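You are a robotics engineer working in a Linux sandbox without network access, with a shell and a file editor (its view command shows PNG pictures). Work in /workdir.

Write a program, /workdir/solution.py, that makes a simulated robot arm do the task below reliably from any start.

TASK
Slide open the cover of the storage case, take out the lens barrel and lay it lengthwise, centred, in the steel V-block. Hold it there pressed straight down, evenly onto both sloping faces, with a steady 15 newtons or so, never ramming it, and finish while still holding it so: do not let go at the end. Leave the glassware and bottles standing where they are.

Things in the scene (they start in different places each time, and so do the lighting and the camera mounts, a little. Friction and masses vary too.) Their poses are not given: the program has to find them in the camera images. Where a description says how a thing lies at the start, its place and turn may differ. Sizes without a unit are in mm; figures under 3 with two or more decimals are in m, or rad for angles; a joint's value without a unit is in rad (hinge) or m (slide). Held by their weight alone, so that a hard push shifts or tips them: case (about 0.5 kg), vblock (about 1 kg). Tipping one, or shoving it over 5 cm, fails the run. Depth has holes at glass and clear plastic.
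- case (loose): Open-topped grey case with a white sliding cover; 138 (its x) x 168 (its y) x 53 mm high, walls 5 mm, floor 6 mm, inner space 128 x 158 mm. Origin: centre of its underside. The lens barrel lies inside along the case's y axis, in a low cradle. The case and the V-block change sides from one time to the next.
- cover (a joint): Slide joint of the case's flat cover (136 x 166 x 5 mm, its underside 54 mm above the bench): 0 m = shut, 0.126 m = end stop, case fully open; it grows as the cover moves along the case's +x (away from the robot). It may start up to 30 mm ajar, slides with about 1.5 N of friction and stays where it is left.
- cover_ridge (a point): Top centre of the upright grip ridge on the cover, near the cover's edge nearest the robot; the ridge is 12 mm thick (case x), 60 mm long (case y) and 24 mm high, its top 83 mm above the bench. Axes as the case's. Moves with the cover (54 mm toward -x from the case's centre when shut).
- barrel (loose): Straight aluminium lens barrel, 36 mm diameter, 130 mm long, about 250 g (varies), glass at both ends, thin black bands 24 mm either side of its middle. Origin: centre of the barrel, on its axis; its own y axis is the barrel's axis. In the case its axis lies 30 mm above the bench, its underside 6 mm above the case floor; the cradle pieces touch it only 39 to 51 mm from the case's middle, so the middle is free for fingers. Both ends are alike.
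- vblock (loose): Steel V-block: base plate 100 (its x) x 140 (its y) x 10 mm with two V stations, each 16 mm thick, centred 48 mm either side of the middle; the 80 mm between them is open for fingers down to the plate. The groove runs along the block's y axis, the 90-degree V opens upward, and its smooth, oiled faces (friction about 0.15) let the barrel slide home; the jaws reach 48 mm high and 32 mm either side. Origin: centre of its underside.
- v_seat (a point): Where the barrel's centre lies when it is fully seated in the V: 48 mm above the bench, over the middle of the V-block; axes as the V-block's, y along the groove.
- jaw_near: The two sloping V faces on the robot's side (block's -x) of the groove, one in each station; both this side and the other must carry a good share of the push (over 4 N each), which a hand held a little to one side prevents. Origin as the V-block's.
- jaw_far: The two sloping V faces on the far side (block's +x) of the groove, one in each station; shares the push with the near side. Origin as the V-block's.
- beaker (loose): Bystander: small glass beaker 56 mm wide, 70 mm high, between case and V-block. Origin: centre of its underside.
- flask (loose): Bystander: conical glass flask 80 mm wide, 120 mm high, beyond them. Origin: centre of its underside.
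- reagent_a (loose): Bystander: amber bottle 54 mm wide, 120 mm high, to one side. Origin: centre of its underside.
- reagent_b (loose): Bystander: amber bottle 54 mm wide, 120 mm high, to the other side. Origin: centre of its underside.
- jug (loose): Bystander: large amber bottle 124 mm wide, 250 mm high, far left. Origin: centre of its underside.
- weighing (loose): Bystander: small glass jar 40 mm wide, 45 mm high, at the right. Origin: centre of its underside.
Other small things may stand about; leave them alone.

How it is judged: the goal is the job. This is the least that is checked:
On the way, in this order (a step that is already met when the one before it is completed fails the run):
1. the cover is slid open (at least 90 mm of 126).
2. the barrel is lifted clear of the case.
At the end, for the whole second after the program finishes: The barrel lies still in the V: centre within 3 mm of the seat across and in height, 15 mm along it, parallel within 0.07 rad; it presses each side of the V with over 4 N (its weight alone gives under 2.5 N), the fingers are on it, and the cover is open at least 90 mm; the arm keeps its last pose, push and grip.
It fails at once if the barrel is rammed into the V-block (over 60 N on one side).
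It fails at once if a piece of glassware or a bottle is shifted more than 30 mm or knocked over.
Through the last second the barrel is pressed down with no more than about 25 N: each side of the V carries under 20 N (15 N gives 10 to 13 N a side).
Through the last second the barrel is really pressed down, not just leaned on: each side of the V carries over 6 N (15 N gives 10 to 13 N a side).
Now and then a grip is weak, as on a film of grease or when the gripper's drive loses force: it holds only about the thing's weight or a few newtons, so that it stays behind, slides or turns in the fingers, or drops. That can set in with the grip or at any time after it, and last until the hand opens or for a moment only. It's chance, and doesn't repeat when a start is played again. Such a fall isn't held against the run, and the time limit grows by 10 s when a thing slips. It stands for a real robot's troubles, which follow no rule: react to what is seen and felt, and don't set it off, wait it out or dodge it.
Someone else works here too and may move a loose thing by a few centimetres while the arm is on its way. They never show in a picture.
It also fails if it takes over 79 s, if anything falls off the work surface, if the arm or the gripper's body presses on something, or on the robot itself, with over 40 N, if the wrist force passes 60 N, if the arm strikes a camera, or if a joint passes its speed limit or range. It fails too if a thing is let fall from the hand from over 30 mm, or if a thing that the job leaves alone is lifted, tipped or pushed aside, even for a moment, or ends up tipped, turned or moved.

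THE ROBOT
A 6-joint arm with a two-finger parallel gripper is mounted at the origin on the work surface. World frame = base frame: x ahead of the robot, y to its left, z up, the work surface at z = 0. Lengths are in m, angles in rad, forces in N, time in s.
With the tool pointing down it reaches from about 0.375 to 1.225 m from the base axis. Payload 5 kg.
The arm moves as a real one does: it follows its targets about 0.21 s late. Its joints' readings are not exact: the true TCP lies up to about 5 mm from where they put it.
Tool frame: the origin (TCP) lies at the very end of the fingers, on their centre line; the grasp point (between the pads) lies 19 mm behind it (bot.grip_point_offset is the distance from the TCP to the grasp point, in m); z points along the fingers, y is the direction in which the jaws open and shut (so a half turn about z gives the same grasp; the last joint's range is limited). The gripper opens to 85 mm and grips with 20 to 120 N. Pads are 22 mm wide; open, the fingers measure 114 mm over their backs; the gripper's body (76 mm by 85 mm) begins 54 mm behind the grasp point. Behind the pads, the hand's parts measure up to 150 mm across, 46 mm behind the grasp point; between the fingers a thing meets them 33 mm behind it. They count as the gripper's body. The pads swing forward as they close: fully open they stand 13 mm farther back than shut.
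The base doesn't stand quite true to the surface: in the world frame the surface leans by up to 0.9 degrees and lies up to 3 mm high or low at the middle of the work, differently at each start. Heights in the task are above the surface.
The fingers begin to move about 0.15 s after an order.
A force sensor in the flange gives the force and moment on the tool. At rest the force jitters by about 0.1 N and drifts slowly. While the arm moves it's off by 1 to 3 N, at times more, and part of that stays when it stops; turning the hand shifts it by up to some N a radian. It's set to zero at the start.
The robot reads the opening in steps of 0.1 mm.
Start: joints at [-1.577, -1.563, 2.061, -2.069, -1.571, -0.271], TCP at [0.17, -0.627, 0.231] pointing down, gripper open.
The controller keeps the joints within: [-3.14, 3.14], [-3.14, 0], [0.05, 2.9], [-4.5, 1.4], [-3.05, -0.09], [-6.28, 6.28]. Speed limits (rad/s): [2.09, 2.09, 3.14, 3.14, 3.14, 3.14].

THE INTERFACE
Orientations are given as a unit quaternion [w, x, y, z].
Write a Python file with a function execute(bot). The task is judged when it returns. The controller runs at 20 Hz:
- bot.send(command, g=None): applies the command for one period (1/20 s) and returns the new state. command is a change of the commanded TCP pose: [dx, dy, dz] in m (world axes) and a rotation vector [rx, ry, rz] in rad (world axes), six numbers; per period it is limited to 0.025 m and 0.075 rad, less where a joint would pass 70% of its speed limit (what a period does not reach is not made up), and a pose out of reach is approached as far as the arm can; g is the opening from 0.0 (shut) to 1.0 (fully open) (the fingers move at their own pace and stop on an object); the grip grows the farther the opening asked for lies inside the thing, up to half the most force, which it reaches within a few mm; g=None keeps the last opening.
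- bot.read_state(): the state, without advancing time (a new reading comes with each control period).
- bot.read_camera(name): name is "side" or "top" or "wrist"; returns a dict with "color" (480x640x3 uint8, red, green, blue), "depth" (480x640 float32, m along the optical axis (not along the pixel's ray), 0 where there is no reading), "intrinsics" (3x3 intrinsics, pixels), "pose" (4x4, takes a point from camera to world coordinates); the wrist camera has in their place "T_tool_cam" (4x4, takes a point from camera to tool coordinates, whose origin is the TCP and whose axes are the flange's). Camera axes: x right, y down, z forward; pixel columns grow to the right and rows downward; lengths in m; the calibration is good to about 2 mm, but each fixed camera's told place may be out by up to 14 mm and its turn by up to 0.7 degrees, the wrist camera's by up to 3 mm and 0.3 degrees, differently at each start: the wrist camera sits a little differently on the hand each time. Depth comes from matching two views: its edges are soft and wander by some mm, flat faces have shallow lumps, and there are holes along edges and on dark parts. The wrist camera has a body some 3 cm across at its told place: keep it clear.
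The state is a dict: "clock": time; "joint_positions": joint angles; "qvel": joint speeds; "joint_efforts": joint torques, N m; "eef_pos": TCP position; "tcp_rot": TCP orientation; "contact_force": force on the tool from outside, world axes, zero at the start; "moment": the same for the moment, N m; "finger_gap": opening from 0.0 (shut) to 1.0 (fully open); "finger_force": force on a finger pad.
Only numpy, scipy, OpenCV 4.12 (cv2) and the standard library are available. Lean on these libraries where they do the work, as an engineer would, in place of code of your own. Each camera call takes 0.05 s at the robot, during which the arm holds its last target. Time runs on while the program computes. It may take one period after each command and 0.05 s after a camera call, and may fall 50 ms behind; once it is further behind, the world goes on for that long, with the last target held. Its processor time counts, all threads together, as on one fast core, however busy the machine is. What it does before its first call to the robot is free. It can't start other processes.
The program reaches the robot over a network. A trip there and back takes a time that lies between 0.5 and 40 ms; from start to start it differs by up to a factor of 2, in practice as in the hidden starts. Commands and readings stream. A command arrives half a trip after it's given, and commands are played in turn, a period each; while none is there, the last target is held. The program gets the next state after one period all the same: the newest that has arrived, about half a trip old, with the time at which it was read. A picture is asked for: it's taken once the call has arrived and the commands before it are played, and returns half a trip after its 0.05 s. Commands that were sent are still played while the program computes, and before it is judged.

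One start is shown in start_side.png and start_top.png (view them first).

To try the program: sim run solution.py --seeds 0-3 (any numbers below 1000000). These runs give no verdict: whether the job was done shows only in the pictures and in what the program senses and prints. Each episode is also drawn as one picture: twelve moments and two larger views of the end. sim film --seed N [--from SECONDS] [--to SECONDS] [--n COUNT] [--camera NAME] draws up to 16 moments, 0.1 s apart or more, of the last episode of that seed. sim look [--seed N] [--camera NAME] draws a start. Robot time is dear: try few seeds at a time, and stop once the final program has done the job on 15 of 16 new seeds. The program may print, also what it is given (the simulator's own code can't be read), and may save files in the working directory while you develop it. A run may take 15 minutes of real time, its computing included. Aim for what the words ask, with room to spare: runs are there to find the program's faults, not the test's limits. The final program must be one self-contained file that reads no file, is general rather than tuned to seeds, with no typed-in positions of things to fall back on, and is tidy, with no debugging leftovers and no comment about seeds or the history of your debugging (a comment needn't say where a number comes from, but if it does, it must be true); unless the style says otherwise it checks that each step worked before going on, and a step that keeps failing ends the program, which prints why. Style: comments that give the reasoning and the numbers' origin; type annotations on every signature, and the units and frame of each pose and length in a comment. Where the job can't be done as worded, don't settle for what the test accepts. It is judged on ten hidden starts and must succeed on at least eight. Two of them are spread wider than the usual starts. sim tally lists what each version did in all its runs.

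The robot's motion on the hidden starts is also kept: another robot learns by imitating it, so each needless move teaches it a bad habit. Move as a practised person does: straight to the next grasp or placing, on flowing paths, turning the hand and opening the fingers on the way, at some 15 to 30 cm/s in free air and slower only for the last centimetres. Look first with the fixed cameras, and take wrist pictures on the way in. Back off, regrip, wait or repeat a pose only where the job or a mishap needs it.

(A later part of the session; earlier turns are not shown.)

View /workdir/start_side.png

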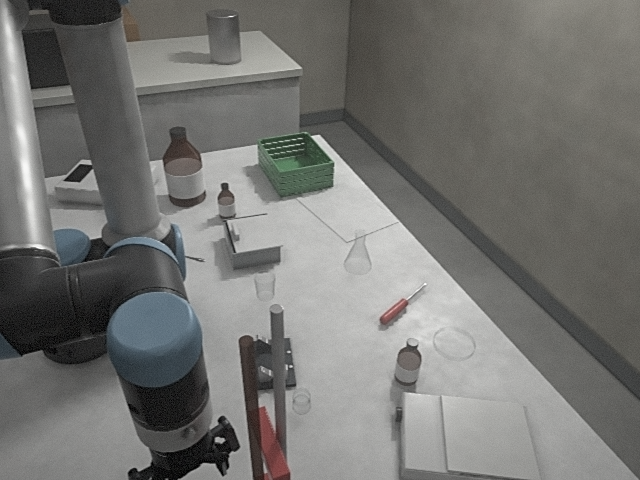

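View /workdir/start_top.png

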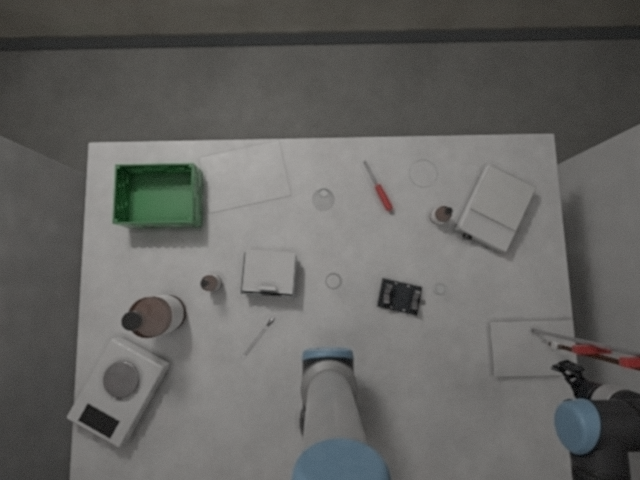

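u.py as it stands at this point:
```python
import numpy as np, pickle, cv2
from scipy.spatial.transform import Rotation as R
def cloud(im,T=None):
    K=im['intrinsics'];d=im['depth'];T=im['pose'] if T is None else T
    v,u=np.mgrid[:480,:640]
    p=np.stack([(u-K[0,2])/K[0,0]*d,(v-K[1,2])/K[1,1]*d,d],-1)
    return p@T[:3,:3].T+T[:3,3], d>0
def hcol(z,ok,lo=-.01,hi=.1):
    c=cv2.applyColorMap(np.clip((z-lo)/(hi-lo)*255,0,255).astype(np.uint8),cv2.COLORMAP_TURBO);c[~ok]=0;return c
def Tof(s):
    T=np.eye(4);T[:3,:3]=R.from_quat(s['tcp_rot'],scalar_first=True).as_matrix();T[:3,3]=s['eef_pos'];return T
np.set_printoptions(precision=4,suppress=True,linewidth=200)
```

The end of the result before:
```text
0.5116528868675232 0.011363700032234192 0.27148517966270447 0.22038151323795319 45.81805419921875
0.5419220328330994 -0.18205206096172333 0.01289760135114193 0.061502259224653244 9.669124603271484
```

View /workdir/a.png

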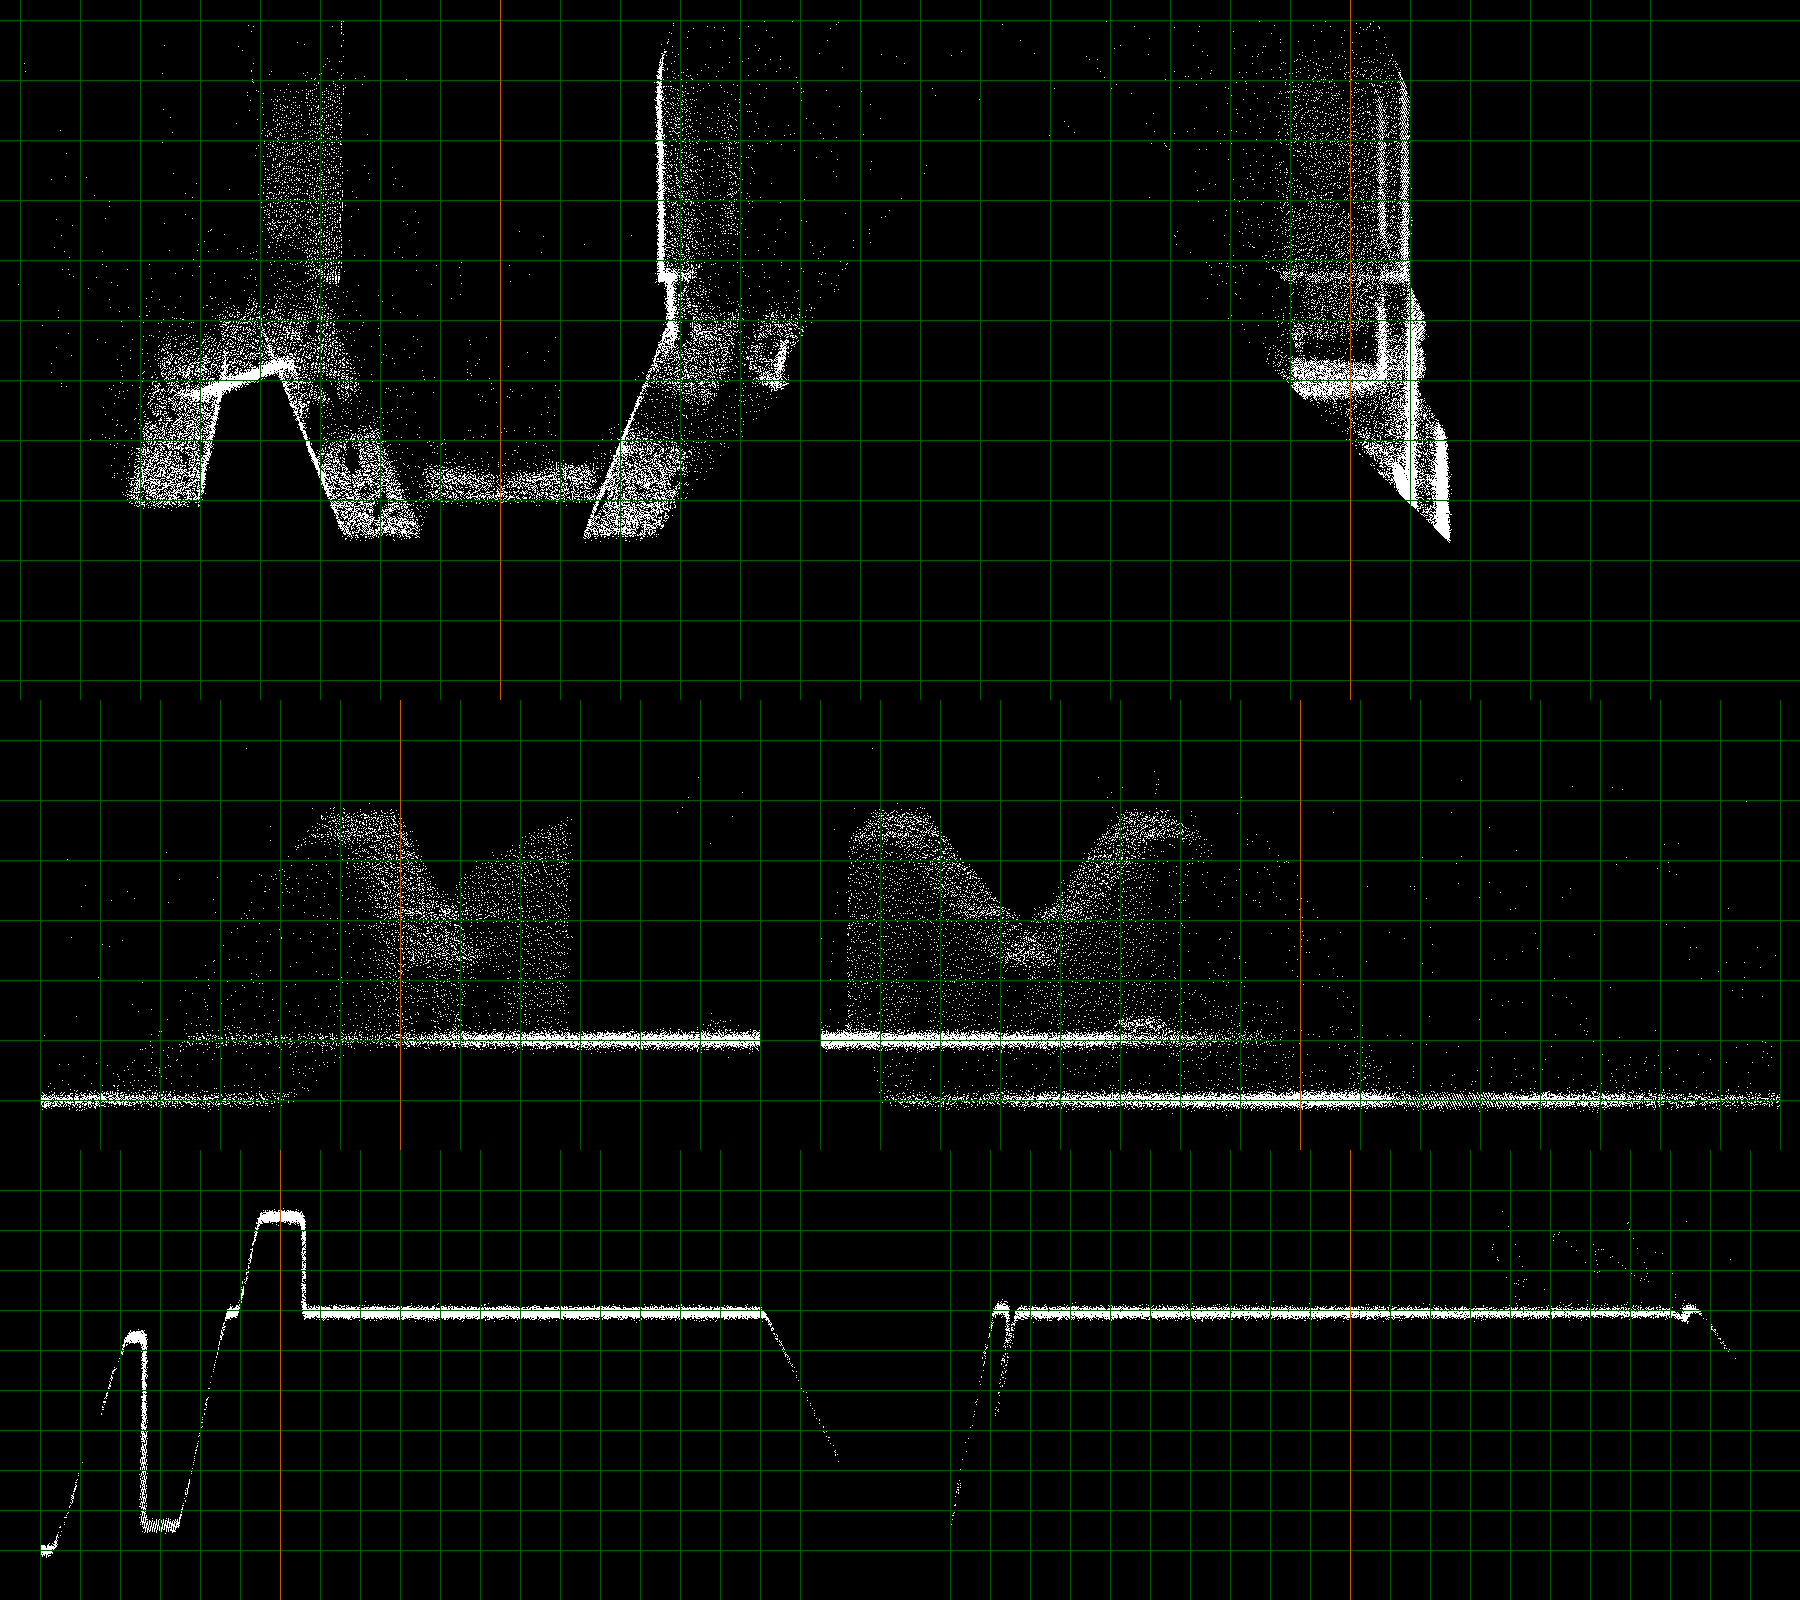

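```bash
cd /workdir; cat > solution.py <<'E'
"""Open the storage case, take out the lens barrel and hold it pressed into the V-block.

The top camera says roughly where things are, the wrist camera corrects that on the way in,
and the force sensor seats the barrel.

Units are m, rad, N and s throughout. Frames:
  world  the robot's base frame.
  level  world x and y, with z the height above the bench (which leans a little in the world).
  tool   origin at the TCP, z along the fingers, y along the jaws' travel.
A hand pose is [x, y, z, yaw, pitch, roll] in the world frame. With all angles zero the hand
points down and its jaws travel along world x. Yaw turns it about the vertical, pitch about
the jaws' travel, and roll about the axis of a held barrel.
"""
from __future__ import annotations

import time
from dataclasses import dataclass
from typing import Any, Callable

import cv2
import numpy as np
from scipy.interpolate import BPoly
from scipy.optimize import least_squares
from scipy.spatial import cKDTree
from scipy.spatial.transform import Rotation

Array = np.ndarray
Pace = Callable[[], None]  # called during long computations, to keep the arm's commands coming
Layer = tuple[Array, float, float]  # cells of a template; least and most height there (m, level)

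cv2.setNumThreads(1)  # all threads' time counts, so more of them gain nothing

# Sizes from the task description (m).
RADIUS = 0.018
HALF_LENGTH = 0.065
SEAT_HEIGHT = 0.048  # barrel axis above the bench when seated
COVER_TRAVEL = 0.126
RIDGE_FACE = -0.060  # case x of the ridge's near face, cover shut
FULL_GAP = 0.085
BARREL_WEIGHT = 2.45  # N, for 250 g
PUSH = 15.0  # N

# Openings and heights (m; heights above the bench).
WORK_GAP = 0.052  # 8 mm beside the barrel, and the knuckles still pass the open cover's ridge
GRIP_GAP = 0.024  # well inside the barrel, which gives the full grip
GRIP_DEPTH = 0.016  # barrel axis behind the TCP: near mid-pad, tips 8 mm off the case floor
RIDGE_HEIGHT = 0.066  # TCP while pushing: over the cover (59 mm), below the ridge's top (83 mm)
GATE_HEIGHT = 0.098  # TCP clears the ridge here; the last picture is taken on the way down to it
CARRY_HEIGHT = 0.140  # TCP, and the barrel's underside, clear the 120 mm bottles and flask

# Motion.
PERIOD = 0.05
FAST, STEADY, CAREFUL = 0.28, 0.15, 0.09  # m/s: free air, sliding the cover, close quarters
ACCELERATION = 0.55  # m/s^2, mean over a ramp
TURN_ARM = 0.25  # m of path that a radian of turning counts for
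BUMP = 14.0  # N; sensor error in motion plus the cover's drag stay well below this
UP = np.array([0.0, 0.0, 1.0, 0.0, 0.0, 0.0])  # a unit rise of a hand pose
DOWN = Rotation.from_matrix([[0, -1, 0], [-1, 0, 0], [0, 0, -1]])  # tool to world, angles zero


class Failure(Exception):
    """A step cannot be done; the program ends."""


class Mishap(Exception):
    """A step went wrong in a way that another try may mend."""


# ---------------------------------------------------------------------------------- geometry

def attitude(pose: Array) -> Rotation:
    """Tool-to-world rotation of a hand pose."""
    return Rotation.from_euler("ZXY", pose[3:]) * DOWN


def pose_of(state: dict[str, Any]) -> Array:
    """The measured hand pose (world)."""
    turn = Rotation.from_quat(state["tcp_rot"], scalar_first=True) * DOWN.inv()
    return np.r_[state["eef_pos"], turn.as_euler("ZXY")]


def heading(yaw: float) -> Array:
    """The x axis (world, unit) of a thing turned by yaw."""
    return np.array([np.cos(yaw), np.sin(yaw), 0.0])


def yaw_pitch(axis: Array) -> Array:
    """Yaw and pitch (rad) that take world y onto the line with this unit direction."""
    x, y, z = axis if axis[1] >= 0 else -axis
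    return np.array([np.arctan2(-x, y), np.arcsin(z)])


def local(points: Array, place: Array) -> tuple[Array, Array, Array]:
    """Coordinates of points (level) in the frame of a thing at place = [x, y, yaw] (level)."""
    dx, dy = points[:, 0] - place[0], points[:, 1] - place[1]
    c, s = np.cos(place[2]), np.sin(place[2])
    return c * dx + s * dy, c * dy - s * dx, points[:, 2]


def slab(*outside: Array) -> Array:
    """Signed distance (m) to a convex solid, from the distances outside each of its faces."""
    return np.maximum.reduce(outside)


def hand_clearance(points: Array, gap: float) -> Array:
    """Distance (m) of points (tool) from the fingers, links and body at an opening of gap (m)."""
    back, across = -points[:, 2], np.abs(points[:, 1]) - gap / 2
    # The hand's outline, from the description and the wrist camera's view of it.
    outer = np.interp(back, [0.0, 0.012, 0.044, 0.053, 0.080, 0.110],
                      [0.008, 0.0145, 0.0145, 0.032, 0.036, 0.045])
    width = np.interp(back, [0.042, 0.050, 0.068, 0.073], [0.011, 0.020, 0.020, 0.040])
    between = np.minimum(-across, 0.052 - back)
    return slab(across - outer, np.abs(points[:, 0]) - width, between, -back)


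# ------------------------------------------------------------------------------------ vision

@dataclass
class View:
    """What one depth picture shows."""
    points: Array  # n x 3 (m, world), without the hand
    normals: Array  # n x 3 (unit, world), facing the camera
    bench: Array  # the bench's world z is bench @ [x, y, 1]
    camera: Array  # 4 x 4, camera to world
    hand: Array  # hand pose (world) when the picture was taken

    def floor(self, at: Array) -> Array:
        """World z (m) of the bench under a point or points (world)."""
        return at[..., :2] @ self.bench[:2] + self.bench[2]

    def level(self) -> Array:
        """The points in the level frame."""
        return np.c_[self.points[:, :2], self.points[:, 2] - self.floor(self.points)]

    def in_tool(self, points: Array) -> Array:
        """Points (world) in the tool frame of the picture's moment."""
        return attitude(self.hand).inv().apply(points - self.hand[:3])


@dataclass
class Barrel:
    """The barrel's pose, in the world frame unless its user says otherwise."""
    centre: Array  # m
    axis: Array  # unit

    def split(self, points: Array) -> tuple[Array, Array]:
        """Points' distance along the axis from the centre, and distance from the axis (m)."""
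        along = (points - self.centre) @ self.axis
        return along, np.linalg.norm(points - self.centre - np.outer(along, self.axis), axis=1)


def unproject(depth: Array, intrinsics: Array, step: int) -> Array:
    """A point (m, camera frame) for every step-th row and column of a depth image."""
    z = depth[::step, ::step]
    u = (np.arange(z.shape[1]) * step - intrinsics[0, 2]) / intrinsics[0, 0]
    v = (np.arange(z.shape[0]) * step - intrinsics[1, 2]) / intrinsics[1, 1]
    return np.dstack([z * u, z * v[:, None], z])


def fit_bench(points: Array) -> Array:
    """The bench plane (as View.bench) under points (world); a narrowing band sheds low things."""
    low = points[np.abs(points[:, 2]) < 0.04]
    if len(low) < 200:
        raise Failure("the camera does not see the bench")
    low = low[::1 + len(low) // 2000]
    basis = np.c_[low[:, :2], np.ones(len(low))]
    plane = np.array([0.0, 0.0, np.percentile(low[:, 2], 35)])
    for band in (0.015, 0.007, 0.004, 0.003, 0.002):
        near = np.abs(low[:, 2] - basis @ plane) < band
        plane = np.linalg.lstsq(basis[near], low[near, 2], rcond=None)[0]
    return plane


def make_view(picture: dict[str, Any], camera: Array, hand: Array, gap: float, step: int) -> View:
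    """Turn a picture into points. camera: 4 x 4 to world; hand: pose (world); gap: opening (m)."""
    depth = cv2.medianBlur(picture["depth"], 3)  # fills single-pixel holes
    grid = unproject(depth, picture["intrinsics"], step)
    normals = np.cross(np.gradient(grid, axis=0), np.gradient(grid, axis=1))
    valid = cv2.erode((grid[..., 2] > 0).astype(np.uint8), np.ones((3, 3), np.uint8)) > 0
    # Soft edges leave points strung out along the ray. A pixel's neighbours then differ in
    # depth by over 12 pixel widths, which no surface does short of 80 degrees of slant.
    jump = cv2.morphologyEx(depth, cv2.MORPH_GRADIENT, np.ones((3, 3), np.uint8))[::step, ::step]
    valid &= jump < 12 * grid[..., 2] / picture["intrinsics"][0, 0]
    points = grid[valid] @ camera[:3, :3].T + camera[:3, 3]
    normals = normals[valid] @ camera[:3, :3].T
    normals /= np.linalg.norm(normals, axis=1, keepdims=True) + 1e-15
    keep = hand_clearance(attitude(hand).inv().apply(points - hand[:3]), gap) > 0.003
    return View(points[keep], normals[keep], fit_bench(points[keep]), camera, hand)


def wrist_mount(picture: dict[str, Any]) -> Array:
    """The wrist camera's 4 x 4 pose (tool), corrected by where it sees a fully open pad."""
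    mount = np.array(picture["T_tool_cam"], dtype=float)
    points = unproject(picture["depth"], picture["intrinsics"], 1)[picture["depth"] > 0]
    points = points[points[:, 2] < 0.2] @ mount[:3, :3].T + mount[:3, 3]
    x, y, z = points.T
    # The pad across from the camera shows its whole face, at y = half the opening.
    pad = (np.abs(y - FULL_GAP / 2) < 0.007) & (np.abs(x) < 0.02) & (z > -0.045) & (z < -0.02)
    if pad.sum() > 500:
        error = [np.percentile(x[pad], [2, 98]).mean(),
                 np.median(y[pad & (np.abs(x) < 0.006)]) - FULL_GAP / 2]
        mount[:2, 3] -= np.clip(error, -0.004, 0.004)
    return mount


def cover_layers(x: Array, y: Array) -> list[Layer]:
    """Height template of the cover at x, y (m, its own frame): top, ridge, and three low sides."""
    y, from_ridge = np.abs(y), np.abs(x + 0.054)
    top = (np.abs(x) < 0.066) & (y < 0.081) & ((from_ridge > 0.012) | (y > 0.036))
    ridge = (from_ridge < 0.005) & (y < 0.028)
    around = (x > -0.045) & (x < 0.088) & (y < 0.108) & ((x > 0.073) | (y > 0.093))
    return [(top, 0.050, 0.067), (ridge, 0.068, 0.095), (around, -0.02, 0.045)]


def block_layers(x: Array, y: Array) -> list[Layer]:
    """Height template of the V-block at x, y (m, its own frame): plate, jaws, bench around."""
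    x, y = np.abs(x), np.abs(y)
    plate = (x < 0.047) & (y < 0.067) & ((y < 0.034) | (x > 0.038))
    jaws = (np.abs(x - 0.020) < 0.012) & (np.abs(y - 0.048) < 0.008)
    around = (x < 0.068) & (y < 0.088) & ((x > 0.054) | (y > 0.074))
    return [(plate, 0.005, 0.018), (jaws, 0.022, 0.056), (around, -0.02, 0.005)]


def match(points: Array, layers: Callable[[Array, Array], list[Layer]], middle: Array,
          reach: Array, yaws: Array, pace: Pace) -> tuple[Array, float]:
    """Best place [x, y, yaw] (level) of a template within reach (m, x and y) of middle (level).

    The score runs from -1 (all heights wrong) to 1 (all right); unseen cells count nothing.
    """
    cell, half = 0.005, 26  # the templates reach 0.13 m from their centres
    size = np.ceil(reach / cell).astype(int) + half
    index = np.round((points[:, :2] - middle) / cell).astype(int) + size
    inside = ((index >= 0) & (index <= 2 * size)).all(axis=1)
    heights = np.full(2 * size + 1, -1.0)
    np.maximum.at(heights, tuple(index[inside].T), points[inside, 2])
    x, y = np.mgrid[-half:half + 1, -half:half + 1] * cell
    votes = [np.where((heights > low) & (heights < high), 1, -1 * (heights > -1)).astype("f4")
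             for _, low, high in layers(x, y)]
    best, best_score = np.zeros(3), -1.0
    for yaw in yaws:
        c, s = np.cos(yaw), np.sin(yaw)
        masks = [layer[0] for layer in layers(c * x + s * y, c * y - s * x)]
        scores = np.mean([cv2.matchTemplate(vote, (mask / mask.sum()).astype("f4"), cv2.TM_CCORR)
                          for vote, mask in zip(votes, masks)], axis=0)
        peak = np.unravel_index(scores.argmax(), scores.shape)
        if scores[peak] > best_score:
            best = np.r_[middle + (np.array(peak) + half - size) * cell, yaw]
            best_score = float(scores[peak])
        pace()
    return best, best_score


def case_distance(points: Array, cover: Array) -> Array:
    """Signed distance (m) of points (level) from bench and case; cover = [x, y, yaw, travel]."""
    x, y, z = local(points, cover)
    y, body = np.abs(y), np.abs(x + cover[3])
    return np.minimum.reduce([
        z,
        slab(body - 0.069, y - 0.084, z - 0.053, -slab(body - 0.064, y - 0.079, 0.006 - z)),
        # The cover's guide rails, as the wrist camera shows them.
        slab(body - 0.069, np.abs(y - 0.087) - 0.002, np.abs(z - 0.055) - 0.005),
        slab(np.abs(x) - 0.068, y - 0.083, np.abs(z - 0.0565) - 0.0025),
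        slab(np.abs(x + 0.054) - 0.006, y - 0.030, np.abs(z - 0.071) - 0.012)])


def block_distance(points: Array, place: Array) -> Array:
    """Signed distance (m) of points (level) from bench and V-block at place = [x, y, yaw]."""
    x, y, z = local(points, place)
    x, y = np.abs(x), np.abs(y)
    face = (z - x - SEAT_HEIGHT) / np.sqrt(2) + RADIUS  # one radius from the seated axis
    return np.minimum.reduce([z, slab(x - 0.050, y - 0.070, z - 0.010),
                              slab(x - 0.032, np.abs(y - 0.048) - 0.008, z - 0.048, face)])


def refine(points: Array, distance: Callable[[Array, Array], Array], guess: Array,
           pace: Pace) -> tuple[Array, float]:
    """Fit a shape's [x, y, yaw, ...] (level) to points (level); also the share that fit to 2 mm."""
    # Only points near edges and on slopes tell anything about a shift.
    shifts = np.eye(len(guess))[:2] * 0.007
    here = distance(points, guess)
    telling = sum(np.abs(distance(points, guess + shift) - here) for shift in (*shifts, *-shifts))
    points = points[(telling > 0.001) & (np.abs(here) < 0.008)]
    if len(points) < 100:
        return guess, 0.0
    points = points[::1 + len(points) // 1500]

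    def residuals(place: Array) -> Array:
        pace()
        return distance(points, place)

    scale = np.array([1.0, 1.0, 15.0, 1.0])[:len(guess)]  # a radian moves the edges by 1/15 m
    for noise in (0.003, 0.001):
        fit = least_squares(residuals, guess, loss="cauchy", f_scale=noise, x_scale=scale,
                            ftol=1e-3, max_nfev=10)
        guess = fit.x
    return guess, float(np.mean(np.abs(fit.fun) < 0.002))


def search_near(view: View, layers: Callable[[Array, Array], list[Layer]], place: Array,
                pace: Pace) -> tuple[Array, Array | None]:
    """Low points (level) near place = [x, y, yaw], and the template's place there, if found."""
    points = view.level()
    points = points[(points[:, 2] < 0.09) & (np.abs(points[:, :2] - place[:2]) < 0.22).all(axis=1)]
    # The window covers the top camera's error and a shift of a few centimetres by someone else.
    found, score = match(points, layers, place[:2], np.full(2, 0.08),
                         place[2] + np.linspace(-0.4, 0.4, 9), pace)
    return points, found if score > 0.3 else None


def locate_cover(view: View, near: Array, pace: Pace) -> Array | None:
    """The cover's centre, yaw and travel [x, y, yaw, travel] (level), searched around near."""
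    points, place = search_near(view, cover_layers, near, pace)
    if place is None:
        return None
    x, y, _ = local(points, place)
    points = points[(x > -0.21) & (x < 0.085) & (np.abs(y) < 0.105)]
    beside = points[local(points, place)[0] < -0.06]
    beside = beside[::1 + len(beside) // 1000]
    travels = np.arange(0.0, COVER_TRAVEL + 0.008, 0.004)
    misfit = [np.minimum(np.abs(case_distance(beside, np.r_[place, travel])), 0.005).sum()
              for travel in travels]
    pace()
    cover, share = refine(points, case_distance, np.r_[place, travels[np.argmin(misfit)]], pace)
    return cover if share > 0.7 else None


def locate_block(view: View, near: Array, pace: Pace) -> Array | None:
    """The V-block's place [x, y, yaw] (level), searched around near."""
    points, place = search_near(view, block_layers, near, pace)
    if place is None:
        return None
    points = points[np.linalg.norm(points[:, :2] - place[:2], axis=1) < 0.11]
    place, share = refine(points, block_distance, place, pace)
    return place if share > 0.7 else None


def locate_barrel(view: View, chosen: Array, pace: Pace) -> Barrel | None:
    """The barrel (world) among the chosen points (a mask) of a wrist view."""
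    points, normals = view.points[chosen], view.normals[chosen]
    thin = 1 + len(points) // 3000
    # One radius behind its surface, all the barrel's points crowd onto its axis.
    votes = (points - RADIUS * normals)[::thin]
    votes = votes[votes[:, 2] - view.floor(votes) > RADIUS - 0.006]
    if len(votes) < 60:
        return None
    spacing = cKDTree(votes).query(votes, k=[16])[0][:, 0]
    crowded = votes[np.argsort(spacing)[:max(60, len(votes) // 5)]]
    pace()
    best, most = None, 30
    for a, b in crowded[np.random.default_rng(0).integers(len(crowded), size=(120, 2))]:
        if 0.02 < np.linalg.norm(b - a) < 2 * HALF_LENGTH:
            line = Barrel((a + b) / 2, (b - a) / np.linalg.norm(b - a))
            along, off = line.split(votes)
            count = np.sum((off < 0.003) & (np.abs(along) < 0.1))
            if count > most:
                best, most = line, count
    if best is None:
        return None
    pace()
    along, off = best.split(points)
    skin = points[(np.abs(off - RADIUS) < 0.004) & (np.abs(along) < 2 * HALF_LENGTH)]
    sample = skin[::1 + len(skin) // 800]
    sideways = np.linalg.svd(best.axis[None])[2][1:]  # two directions square to the axis

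    def moved(change: Array) -> Barrel:
        axis = best.axis + change[2:] @ sideways / HALF_LENGTH
        return Barrel(best.centre + change[:2] @ sideways, axis / np.linalg.norm(axis))

    barrel = moved(least_squares(lambda change: moved(change).split(sample)[1] - RADIUS,
                                 np.zeros(4), loss="cauchy", f_scale=0.0007, ftol=1e-3,
                                 max_nfev=12).x)
    pace()
    # The true skin lies at the radius and faces away from the axis, all round its visible side.
    along, off = barrel.split(points)
    outward = (points - barrel.centre - np.outer(along, barrel.axis)) / off[:, None]
    on = (np.abs(off - RADIUS) < 0.0015) & (np.sum(outward * normals, axis=1) > 0.9)
    on &= np.abs(along) < 2 * HALF_LENGTH
    if on.sum() < 80 or np.linalg.norm(outward[on].mean(axis=0)) > 0.93:
        return None
    ends = np.percentile(along[on], [0.5, 99.5])
    if not 0.035 < ends[1] - ends[0] < 2 * HALF_LENGTH + 0.015:
        return None
    middle = ends.mean()
    if ends[1] - ends[0] < 2 * HALF_LENGTH - 0.008:
        # Partly hidden or cut off: the end nearer the picture's middle is the true one.
        rays = barrel.centre + np.outer(ends, barrel.axis) - view.camera[:3, 3]
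        central = np.argmax(rays @ view.camera[:3, 2] / np.linalg.norm(rays, axis=1))
        middle = ends[central] + (HALF_LENGTH, -HALF_LENGTH)[central]
    return Barrel(barrel.centre + middle * barrel.axis, barrel.axis)


def glass_columns(picture: dict[str, Any]) -> Array:
    """Points (world) that stand in for glassware, which the top camera shows as holes."""
    holes = (picture["depth"] == 0).astype(np.uint8)
    _, labels, stats, _ = cv2.connectedComponentsWithStats(holes)
    width, height, area = stats[:, 2], stats[:, 3], stats[:, 4]
    # Compact blobs only; the holes along edges are long and thin.
    blobs = (np.minimum(width, height) > 9) & (area > 0.2 * width * height)
    rays = unproject(holes * blobs[labels], picture["intrinsics"], 1).reshape(-1, 3)
    rays = rays[rays[:, 2] > 0][::2] @ picture["pose"][:3, :3].T
    eye = picture["pose"][:3, 3]
    feet = eye + rays * (0.035 - eye[2]) / rays[:, 2:]  # at half the beaker's height
    return np.vstack([feet * [1, 1, 0] + [0, 0, z] for z in (0.02, 0.045, 0.07)])


def plan_grasp(barrel: Barrel, obstacles: Array, floor: float,
               pace: Pace) -> tuple[Array, float, float]:
    """Hand pose (world), opening (m) and clearance (m) for a grasp among obstacles (world).

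    floor is the bench's world z. The plain grasp is square and central. If that is cramped,
    the hand may lean about the barrel, move along it, or open less.
    """
    along, off = barrel.split(obstacles)
    obstacles = obstacles[(np.abs(along) < 0.08) & (off < 0.13) & (off > RADIUS + 0.004)]
    obstacles = obstacles[obstacles[:, 2] > floor + 0.003]
    obstacles = obstacles[::1 + len(obstacles) // 3000]
    options = sorted((abs(roll) * 0.006 + abs(shift) * 0.06 + (WORK_GAP - gap) * 0.2
                      + (GRIP_DEPTH - depth) * 0.3, roll, shift, gap, depth)
                     for roll in (0.0, -0.12, 0.12, -0.3, 0.3) for shift in (0.0, -0.025, 0.025)
                     for gap in (WORK_GAP, 0.045) for depth in (GRIP_DEPTH, 0.011))
    best, best_worth = None, -np.inf
    enough = 0.004  # more room than this is not worth an awkward grasp
    for cost, roll, shift, gap, depth in options:
        if best_worth >= enough - cost:
            break
        pose = np.r_[barrel.centre + shift * barrel.axis, yaw_pitch(barrel.axis), roll]
        turn = attitude(pose)
        pose[:3] += turn.apply([0.0, 0.0, depth])
        room = np.sort(hand_clearance(turn.inv().apply(obstacles - pose[:3]), gap))
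        # The few nearest points may be strays; the lower fingertip must clear the bench too.
        room = min(*room[3:4], pose[2] - floor - abs(np.sin(roll)) * (gap / 2 + 0.008), enough)
        if room - cost > best_worth:
            best, best_worth = (pose, gap, room), room - cost
        pace()
    return best


# ------------------------------------------------------------------------------------ motion

class Stroke:
    """A smooth displacement of the hand pose. Strokes add up, so overlapping ones blend."""

    def __init__(self, controls: Array, speed: float, start: float) -> None:
        """controls: Bezier points (world) relative to the first; speed in m/s; start in s."""
        self.path = BPoly(controls[:, None], [0.0, 1.0])(np.linspace(0.0, 1.0, 40))
        steps = np.diff(self.path, axis=0)
        self.arc = np.r_[0.0, np.cumsum(np.maximum(
            np.linalg.norm(steps[:, :3], axis=1),
            TURN_ARM * np.linalg.norm(steps[:, 3:], axis=1)) + 1e-9)]
        self.ramp = max(min(speed / ACCELERATION, np.sqrt(self.arc[-1] / ACCELERATION)), 0.12)
        self.braking = max(self.arc[-1] / speed, self.ramp)  # s after the start
        self.start, self.end = start, start + self.braking + self.ramp

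    def ramped(self, elapsed: float) -> float:
        """Distance covered (in s of full speed) by a start with a half-cosine speed ramp."""
        t = np.clip(elapsed, 0.0, self.ramp)
        return (t - self.ramp / np.pi * np.sin(np.pi * t / self.ramp)) / 2 + max(elapsed, t) - t

    def at(self, now: float) -> Array:
        """The displacement (world) at time now (s)."""
        elapsed = now - self.start
        share = (self.ramped(elapsed) - self.ramped(elapsed - self.braking)) / self.braking
        return np.array([np.interp(share * self.arc[-1], self.arc, part) for part in self.path.T])


class Arm:
    """Streams strokes to the robot, watches force and grip, and takes pictures under way."""

    def __init__(self, bot: Any) -> None:
        self.bot = bot
        self.mount = wrist_mount(bot.read_camera("wrist"))  # 4 x 4, camera to tool
        self.state = bot.read_state()
        self.sent = pose_of(self.state)  # last commanded pose (world)
        self.goal = self.sent.copy()  # pose (world) at which the strokes will end
        self.strokes: list[Stroke] = []
        self.now = 0.0  # s, the strokes' clock
        self.order = FULL_GAP  # m, opening asked for
        self.holding = False  # whether fingers that close further mean a lost barrel
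        self.calm: Array | None = None  # N, world: force against which bumps are felt, if any
        self.sent_at = time.process_time()

    @property
    def pose(self) -> Array:
        """The measured hand pose (world)."""
        return pose_of(self.state)

    @property
    def gap(self) -> float:
        """The measured opening (m)."""
        return self.state["finger_gap"] * FULL_GAP

    def go(self, goal: Array, speed: float, via: tuple[Array, ...] = ()) -> None:
        """Start a stroke to goal (pose, world) at speed (m/s), bent toward the poses in via."""
        self.strokes.append(Stroke(np.array([self.goal, *via, goal]) - self.goal, speed, self.now))
        self.goal = goal.copy()

    def halt(self, at: Array) -> None:
        """Drop all strokes and make at (pose, world) the target."""
        self.strokes, self.goal = [], at.copy()

    def tick(self, advance: float = PERIOD) -> None:
        """Send one command, advance (s) further along the strokes, and check the new state."""
        self.now += advance
        self.strokes = [stroke for stroke in self.strokes if stroke.end > self.now]
        step = self.goal + sum(s.at(self.now) - s.path[-1] for s in self.strokes) - self.sent
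        # Stay inside the controller's limits per period, as it would not make up the excess.
        step /= max(1.0, np.linalg.norm(step[:3]) / 0.024, np.linalg.norm(step[3:]) / 0.065)
        turn = attitude(self.sent + step) * attitude(self.sent).inv()
        self.state = self.bot.send(np.r_[step[:3], turn.as_rotvec()], self.order / FULL_GAP)
        self.sent = self.sent + step
        self.sent_at = time.process_time()
        if self.holding and self.gap < 2 * RADIUS - 0.005:
            self.holding = False
            self.halt(self.sent)
            raise Mishap("the barrel slipped out of the fingers")
        if self.calm is not None and np.linalg.norm(self.state["contact_force"] - self.calm) > BUMP:
            self.calm = None
            self.halt(self.pose + 0.003 * UP)  # the target runs ahead of the arm: take it back
            raise Mishap("the hand met something")

    def pace(self) -> None:
        """Send the next command if computing has used up most of a period."""
        if time.process_time() - self.sent_at > 0.7 * PERIOD:
            self.tick()

    def watch_force(self) -> None:
        """From now on, treat a change of the force by more than BUMP as a mishap."""
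        self.calm = np.array(self.state["contact_force"])

    def run(self, left: float = 0.0) -> None:
        """Play the strokes until they have no more than left (s) to go."""
        while any(stroke.end - self.now > left for stroke in self.strokes):
            self.tick()

    def arrive(self, within: float) -> None:
        """Play the strokes out and let the lagging arm come within (m) of their end."""
        self.run()
        for _ in range(30):
            if np.linalg.norm(self.pose[:3] - self.goal[:3]) < within:
                return
            self.tick()
        self.sent = self.pose  # the controller cut some motion short
        self.halt(self.sent)
        raise Mishap("the arm did not reach its target")

    def set_gap(self, gap: float) -> None:
        """Order an opening (m) and wait until the fingers have stopped."""
        self.order = gap
        for count in range(30):
            before = self.gap
            self.tick()
            if count >= 5 and abs(self.gap - before) < 0.0003:  # they start 0.15 s late
                return

    def look(self) -> View:
        """A wrist view, taken without stopping."""
        # The call holds the target for about 0.075 s; half is made up before it, half after.
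        self.tick(PERIOD + 0.037)
        before = self.state
        picture = self.bot.read_camera("wrist")
        after = self.bot.read_state()
        self.tick(PERIOD + 0.037)
        # The picture is taken at the start of the camera's 0.05 s, which ends the call.
        share = max(0.0, 1.0 - PERIOD / max(after["clock"] - before["clock"], PERIOD))
        hand = pose_of(before) + share * (pose_of(after) - pose_of(before))
        tool = np.eye(4)
        tool[:3, :3], tool[:3, 3] = attitude(hand).as_matrix(), hand[:3]
        view = make_view(picture, tool @ self.mount, hand, after["finger_gap"] * FULL_GAP, 3)
        self.pace()
        return view


# ----------------------------------------------------------------------------------- the job

class Job:
    """The steps of the task, and what is known of the scene."""

    def __init__(self, bot: Any) -> None:
        self.bot = bot
        self.arm = Arm(bot)
        picture = bot.read_camera("top")
        self.first = make_view(picture, picture["pose"], self.arm.pose, FULL_GAP, 1)
        self.view = self.first  # the latest view; its bench plane gives the heights
        self.glass = glass_columns(picture)
        # The cover as [x, y, yaw, travel] and the V-block as [x, y, yaw], both level.
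        self.cover = np.r_[self.survey(cover_layers, "case"), 0.0]
        self.block = self.survey(block_layers, "V-block")
        self.barrel = Barrel(np.zeros(3), np.zeros(3))  # world; set once the case is open
        self.held = Barrel(np.zeros(3), np.zeros(3))  # tool; set at each grasp

    def survey(self, layers: Callable[[Array, Array], list[Layer]], name: str) -> Array:
        """A thing's place [x, y, yaw] (level) in the first top view, anywhere ahead of the base."""
        place, score = match(self.first.level(), layers, np.array([0.6, 0.0]),
                             np.array([0.35, 0.55]), np.linspace(-1.44, 1.44, 17), lambda: None)
        if score < 0.55:
            raise Failure(f"the top camera does not show the {name}")
        return place

    def at_height(self, pose: Array, height: float) -> Array:
        """The pose (world) moved to a height (m) above the bench."""
        return pose + (self.view.floor(pose) + height - pose[2]) * UP

    def come_down(self, aim: Callable[[], Array | None], name: str) -> Array:
        """Steer the travelling hand down to the gate over what aim() finds in each wrist view.

        Returns the target pose (world) once two pictures agree on it, the hand still moving.
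        """
        arm, last = self.arm, None
        arm.run(left=0.45)
        for _ in range(6):
            self.view = arm.look()
            target = aim()
            if target is None:
                arm.go(arm.goal + 0.04 * UP, STEADY)  # a wider view
                arm.run()
            else:
                back = attitude(target).apply([0.0, 0.0, -1.0])
                rise = max(self.at_height(target, GATE_HEIGHT)[2] - target[2], 0.025)
                gate = target + np.r_[back * rise / back[2], 0.0, 0.0, 0.0]
                sideways = (gate - arm.goal) * (1 - UP)
                arm.go(arm.goal + sideways, STEADY)
                if last is not None and np.linalg.norm((target - last)[:2]) < 0.005:
                    arm.run(left=0.2)
                    return target
                if np.linalg.norm(sideways[:2]) > 0.025:
                    arm.run(left=0.2)  # a long correction is made up high, above the bottles
                arm.go(gate, STEADY)
                arm.run(left=0.35)
            last = target
        raise Failure(f"the wrist camera does not find the {name} at rest")

    # The cover. The open fingers straddle the ridge and the near one pushes it: unlike a pinch,
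    # that cannot drag the light case sideways if the stroke is a little off the slide's line.

    def push_pose(self, travel: float) -> Array:
        """Hand pose (world) with the near pad on the ridge when the cover is at travel (m)."""
        x, y, yaw, now = self.cover
        reach = RIDGE_FACE + travel - now + WORK_GAP / 2
        return self.at_height(np.r_[[x, y, 0.0] + reach * heading(yaw), yaw, 0.0, 0.0],
                              RIDGE_HEIGHT)

    def aim_at_ridge(self) -> Array | None:
        """Hand pose (world) astride the ridge, the near pad 7 mm short of it."""
        cover = locate_cover(self.view, self.cover, self.arm.pace)
        if cover is None:
            return None
        self.cover = cover
        return self.push_pose(cover[3] - 0.007)

    def swing_to_case(self) -> None:
        """Start the sweep from the parked pose to above the ridge."""
        start = self.arm.goal
        end = self.at_height(self.push_pose(-0.007), CARRY_HEIGHT + 0.02)
        # The hand is parked beside tall things, so it first draws in toward the base without
        # turning. It then keeps its height, and stays outside the arm's least reach.
        inward = start - np.r_[0.2 * start[:2] / np.linalg.norm(start[:2]), np.zeros(4)]
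        bearings = np.arctan2([start[1], end[1]], [start[0], end[0]])
        sweep = bearings[1] - bearings[0]
        radius = np.linalg.norm(end[:2]) / np.cos(0.36 * sweep)
        wide = np.r_[(radius * heading(bearings[1] - 0.36 * sweep))[:2], start[2] + 0.03, end[3:]]
        self.arm.go(end, FAST, via=(inward, wide))
        self.arm.order = WORK_GAP

    def open_cover(self) -> None:
        """Slide the cover to its stop, and end on the way to above the barrel."""
        arm = self.arm
        self.swing_to_case()
        for _ in range(3):
            try:
                entry = self.come_down(self.aim_at_ridge, "case")
                arm.watch_force()
                arm.go(entry, CAREFUL)
                arm.run(left=0.05)
                # A millimetre short of the stop, so as not to shove the case.
                arm.go(self.push_pose(COVER_TRAVEL - 0.001), STEADY)
                arm.arrive(0.0015)
                self.cover[:2] += (COVER_TRAVEL - self.cover[3]) * heading(self.cover[2])[:2]
                self.cover[3] = COVER_TRAVEL
                # Up out of the ridge's way and back over the case's middle, in one arc.
                above = self.at_height(arm.goal, CARRY_HEIGHT - 0.015)
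                middle = np.r_[self.case_middle()[:2], above[2:]]
                arm.go(middle, FAST, via=(above - 0.005 * np.r_[heading(above[3]), 0, 0, 0],) * 2)
                arm.run(left=0.4)
                self.view = arm.look()
                cover = locate_cover(self.view, self.cover, arm.pace)
                if cover is None:
                    raise Mishap("the cover is not where it was pushed to")
                self.cover = cover
                if cover[3] > COVER_TRAVEL - 0.008:
                    self.barrel = Barrel(self.case_middle(), heading(cover[2] + np.pi / 2))
                    return
                raise Mishap(f"the cover is open only {cover[3] * 1000:.0f} mm")
            except Mishap as mishap:
                print(f"opening the cover: {mishap}")
                arm.calm = None
                arm.go(self.at_height(arm.goal, CARRY_HEIGHT), STEADY)
                arm.run(left=0.2)
                arm.go(self.at_height(self.push_pose(self.cover[3]), CARRY_HEIGHT), STEADY)
        raise Failure("the cover does not open")

    def case_middle(self) -> Array:
        """The point (world) where the barrel's centre lies in its cradle, 30 mm up."""
        middle = np.r_[self.cover[:2], 0.0] - self.cover[3] * heading(self.cover[2])
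        return middle + [0.0, 0.0, self.view.floor(middle) + 0.030]

    # The barrel.

    def aim_at_barrel(self) -> Array | None:
        """Hand pose (world) for grasping the barrel; also orders the opening for it."""
        view, arm = self.view, self.arm
        heights = view.level()[:, 2]
        low = (heights > 0.012) & (heights < 0.13)
        near = np.linalg.norm(view.points - self.barrel.centre, axis=1) < 0.085
        barrel = (locate_barrel(view, low & near, arm.pace)
                  or locate_barrel(view, low, arm.pace))
        if barrel is None:
            return None
        self.barrel = barrel
        pose, arm.order, room = plan_grasp(barrel, np.vstack([view.points, self.glass]),
                                           float(view.floor(barrel.centre)), arm.pace)
        return pose

    def grasp(self) -> None:
        """Come down on the barrel and close on it."""
        arm = self.arm
        target = self.come_down(self.aim_at_barrel, "barrel")
        arm.watch_force()
        arm.go(target, STEADY)
        arm.arrive(0.004)  # the rest is made good before the fingers start
        arm.calm = None
        arm.set_gap(GRIP_GAP)
        if abs(arm.gap - 2 * RADIUS) > 0.004:
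            raise Mishap(f"the fingers closed to {arm.gap * 1000:.0f} mm, not on the barrel")
        arm.holding = True
        turn = attitude(target).inv()
        self.held = Barrel(turn.apply(self.barrel.centre - target[:3]),
                           turn.apply(self.barrel.axis))

    def see_held(self) -> bool:
        """Update the barrel's pose in the hand from the latest view; False if it is not seen."""
        view = self.view
        tool = view.in_tool(view.points)
        barrel = locate_barrel(view, (np.abs(tool[:, 1]) < RADIUS + 0.003)
                               & (np.linalg.norm(tool + [0.0, 0.0, GRIP_DEPTH], axis=1) < 0.095),
                               self.arm.pace)
        if barrel is not None:
            self.held = Barrel(view.in_tool(barrel.centre),
                               attitude(view.hand).inv().apply(barrel.axis))
        return barrel is not None

    def seat(self) -> Barrel:
        """The barrel's pose (world) when it is seated in the V."""
        axis = heading(self.block[2] + np.pi / 2)
        axis[2] = axis[:2] @ self.view.bench[:2]  # the groove leans with the bench
        return Barrel(np.r_[self.block[:2], self.view.floor(self.block) + SEAT_HEIGHT], axis)

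    def seat_pose(self) -> Array:
        """The hand pose (world) that seats the barrel as it now sits in the fingers."""
        seat = self.seat()
        pose = np.r_[seat.centre, yaw_pitch(seat.axis) - yaw_pitch(DOWN.apply(self.held.axis)), 0]
        pose[:3] -= attitude(pose).apply(self.held.centre)
        return pose

    def aim_at_seat(self) -> Array | None:
        """Hand pose (world) that seats the barrel, from both as the latest view shows them."""
        self.see_held()
        block = locate_block(self.view, self.block, self.arm.pace)
        if block is None:
            return None
        self.block = block
        return self.seat_pose()

    def carry(self) -> None:
        """Lift the barrel, carry it over, and bring it to just above its seat."""
        arm = self.arm
        arm.go(self.at_height(arm.goal, CARRY_HEIGHT), FAST)
        arm.run(left=0.35)
        arm.go(self.at_height(self.seat_pose(), CARRY_HEIGHT), FAST)
        target = self.come_down(self.aim_at_seat, "V-block")
        arm.watch_force()
        arm.go(target + 0.004 * UP, CAREFUL)
        arm.arrive(0.0005)

    def wrench(self) -> Array:
        """Force (N) and moment (N m) on the tool, world axes."""
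        return np.r_[self.arm.state["contact_force"], self.arm.state["moment"]]

    def press(self) -> None:
        """Seat the barrel by feel."""
        arm = self.arm
        readings = []
        for _ in range(5):
            arm.tick()
            readings.append(self.wrench())
        zero = np.mean(readings, axis=0)
        arm.calm = None
        across = heading(arm.goal[3])
        for _ in range(140):
            felt = self.wrench() - zero
            arm.goal[2] += PERIOD * np.clip((felt[2] - PUSH - BARREL_WEIGHT) * 0.00015, -0.004, 0.004)
            arm.goal[:3] += PERIOD * across * np.clip(felt[:3] @ across * 0.00015, -0.003, 0.003)
            arm.tick()

    def do(self) -> None:
        """The whole task."""
        self.open_cover()
        self.grasp()
        self.carry()
        self.press()


def execute(bot: Any) -> None:
    """Do the task; if a step keeps failing, stop and say why."""
    try:
        Job(bot).do()
    except Failure as failure:
        print(f"stopped: {failure}")
E
cat > t1.py <<'E'
from u import *
import solution as S, time
nop=lambda:None
for i in range(6):
    o=pickle.load(open(f'd/p{i}.pkl','rb'));t=time.process_time()
    v=S.make_view(o['top'],o['top']['pose'],S.pose_of(o['s']),.085,1);t1=time.process_time()-t
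    g=S.glass_columns(o['top'])
    r=[S.match(v.level(),l,np.array([.6,0]),np.array([.35,.55]),np.linspace(-1.44,1.44,17),nop) for l in (S.cover_layers,S.block_layers)]
    print(r,len(g),round(t1,3),round(time.process_time()-t,3),(S.wrist_mount(o['wrist'])-o['wrist']['T_tool_cam'])[:3,3])
for k in (0,1):
    o=pickle.load(open(f'd/h{k}.pkl','rb'));M=S.wrist_mount(o['w0'])
    for j,(tag,im,a,b,n) in enumerate(o['pics']):
        if tag=='t':continue
        sh=1-.05/(b['clock']-a['clock']);h=S.pose_of(a)*(1-sh)+sh*S.pose_of(b);T=np.eye(4);T[:3,:3]=S.attitude(h).as_matrix();T[:3,3]=h[:3]
        t=time.process_time();v=S.make_view(im,T@M,h,b['finger_gap']*.085,3);t1=time.process_time()-t
        r=S.locate_cover(v,o['C'][1:],nop) if j<7 else S.locate_block(v,o['V'][1:],nop);t2=time.process_time()-t
        print(tag,r,round(t1,3),round(t2,3),S.locate_barrel(v,v.level()[:,2]>.012,nop))
E
OMP_NUM_THREADS=1 python3 t1.py
```

```text
[(array([ 0.525, -0.165,  0.36 ]), 0.9498856663703918), (array([ 0.445,  0.23 , -0.36 ]), 0.9340130686759949)] 6312 0.942 1.185 [-0.0003  0.0003  0.    ]
[(array([ 0.47 ,  0.205, -0.36 ]), 0.935097873210907), (array([ 0.5 , -0.07,  0.18]), 0.9803791046142578)] 7275 0.299 0.52 [ 0.0011 -0.0005  0.    ]
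[(array([ 0.585, -0.155,  0.18 ]), 0.9110904335975647), (array([0.565, 0.25 , 0.   ]), 0.9384762644767761)] 6213 0.205 0.432 [0.0011 0.0022 0.    ]
[(array([ 0.555,  0.14 , -0.36 ]), 0.9388777613639832), (array([ 0.445, -0.275, -0.36 ]), 0.9515676498413086)] 6759 0.165 0.384 [0.0021 0.0001 0.    ]
[(array([ 0.565, -0.275, -0.36 ]), 0.8672320246696472), (array([ 0.59,  0.22, -0.36]), 0.9902519583702087)] 6177 0.156 0.411 [-0.0019 -0.0002  0.    ]
[(array([ 0.59,  0.26, -0.36]), 0.8997125625610352), (array([ 0.485, -0.235, -0.18 ]), 0.8932093977928162)] 6417 0.274 0.515 [-0.001   0.0004  0.    ]
m [ 0.593  -0.1757  0.1576  0.0244] 0.022 0.233 None
m [ 0.5939 -0.1779  0.1281  0.0244] 0.021 0.234 None
c20 [ 0.5932 -0.1752  0.159   0.0239] 0.023 0.212 None
m [ 0.5936 -0.1753  0.1591  0.0243] 0.018 0.207 None
c12 [ 0.5927 -0.1752  0.1598  0.0236] 0.02 0.241 None
m [ 0.5927 -0.1752  0.1595  0.0234] 0.023 0.241 None
m [ 0.5802  0.2285 -0.0776] 0.023 0.217 None
v17 [ 0.5798  0.2293 -0.0772] 0.026 0.19 None
v10 [ 0.5795  0.2291 -0.0778] 0.02 0.187 None
m [ 0.4656  0.1992 -0.3507  0.0026] 0.023 0.239 Barrel(centre=array([0.4417, 0.1361, 0.0507]), axis=array([ 0.9376, -0.3478,  0.0045]))
m [ 0.4659  0.2    -0.3538  0.0086] 0.025 0.243 None
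c20 [ 0.465   0.1992 -0.3695  0.0034] 0.022 0.238 None
m [ 0.4653  0.2002 -0.3689  0.0048] 0.023 0.248 None
c12 [ 0.4652  0.2006 -0.3524  0.0019] 0.022 0.254 None
m [ 0.4654  0.2002 -0.3499 -0.0003] 0.025 0.224 None
m [ 0.495  -0.0752  0.1795] 0.021 0.188 Barrel(centre=array([0.4435, 0.134 , 0.0493]), axis=array([ 0.9279, -0.3729,  0.0062]))
v17 [ 0.4947 -0.0745  0.1764] 0.025 0.218 None
v10 [ 0.4943 -0.0745  0.1785] 0.024 0.218 None
```

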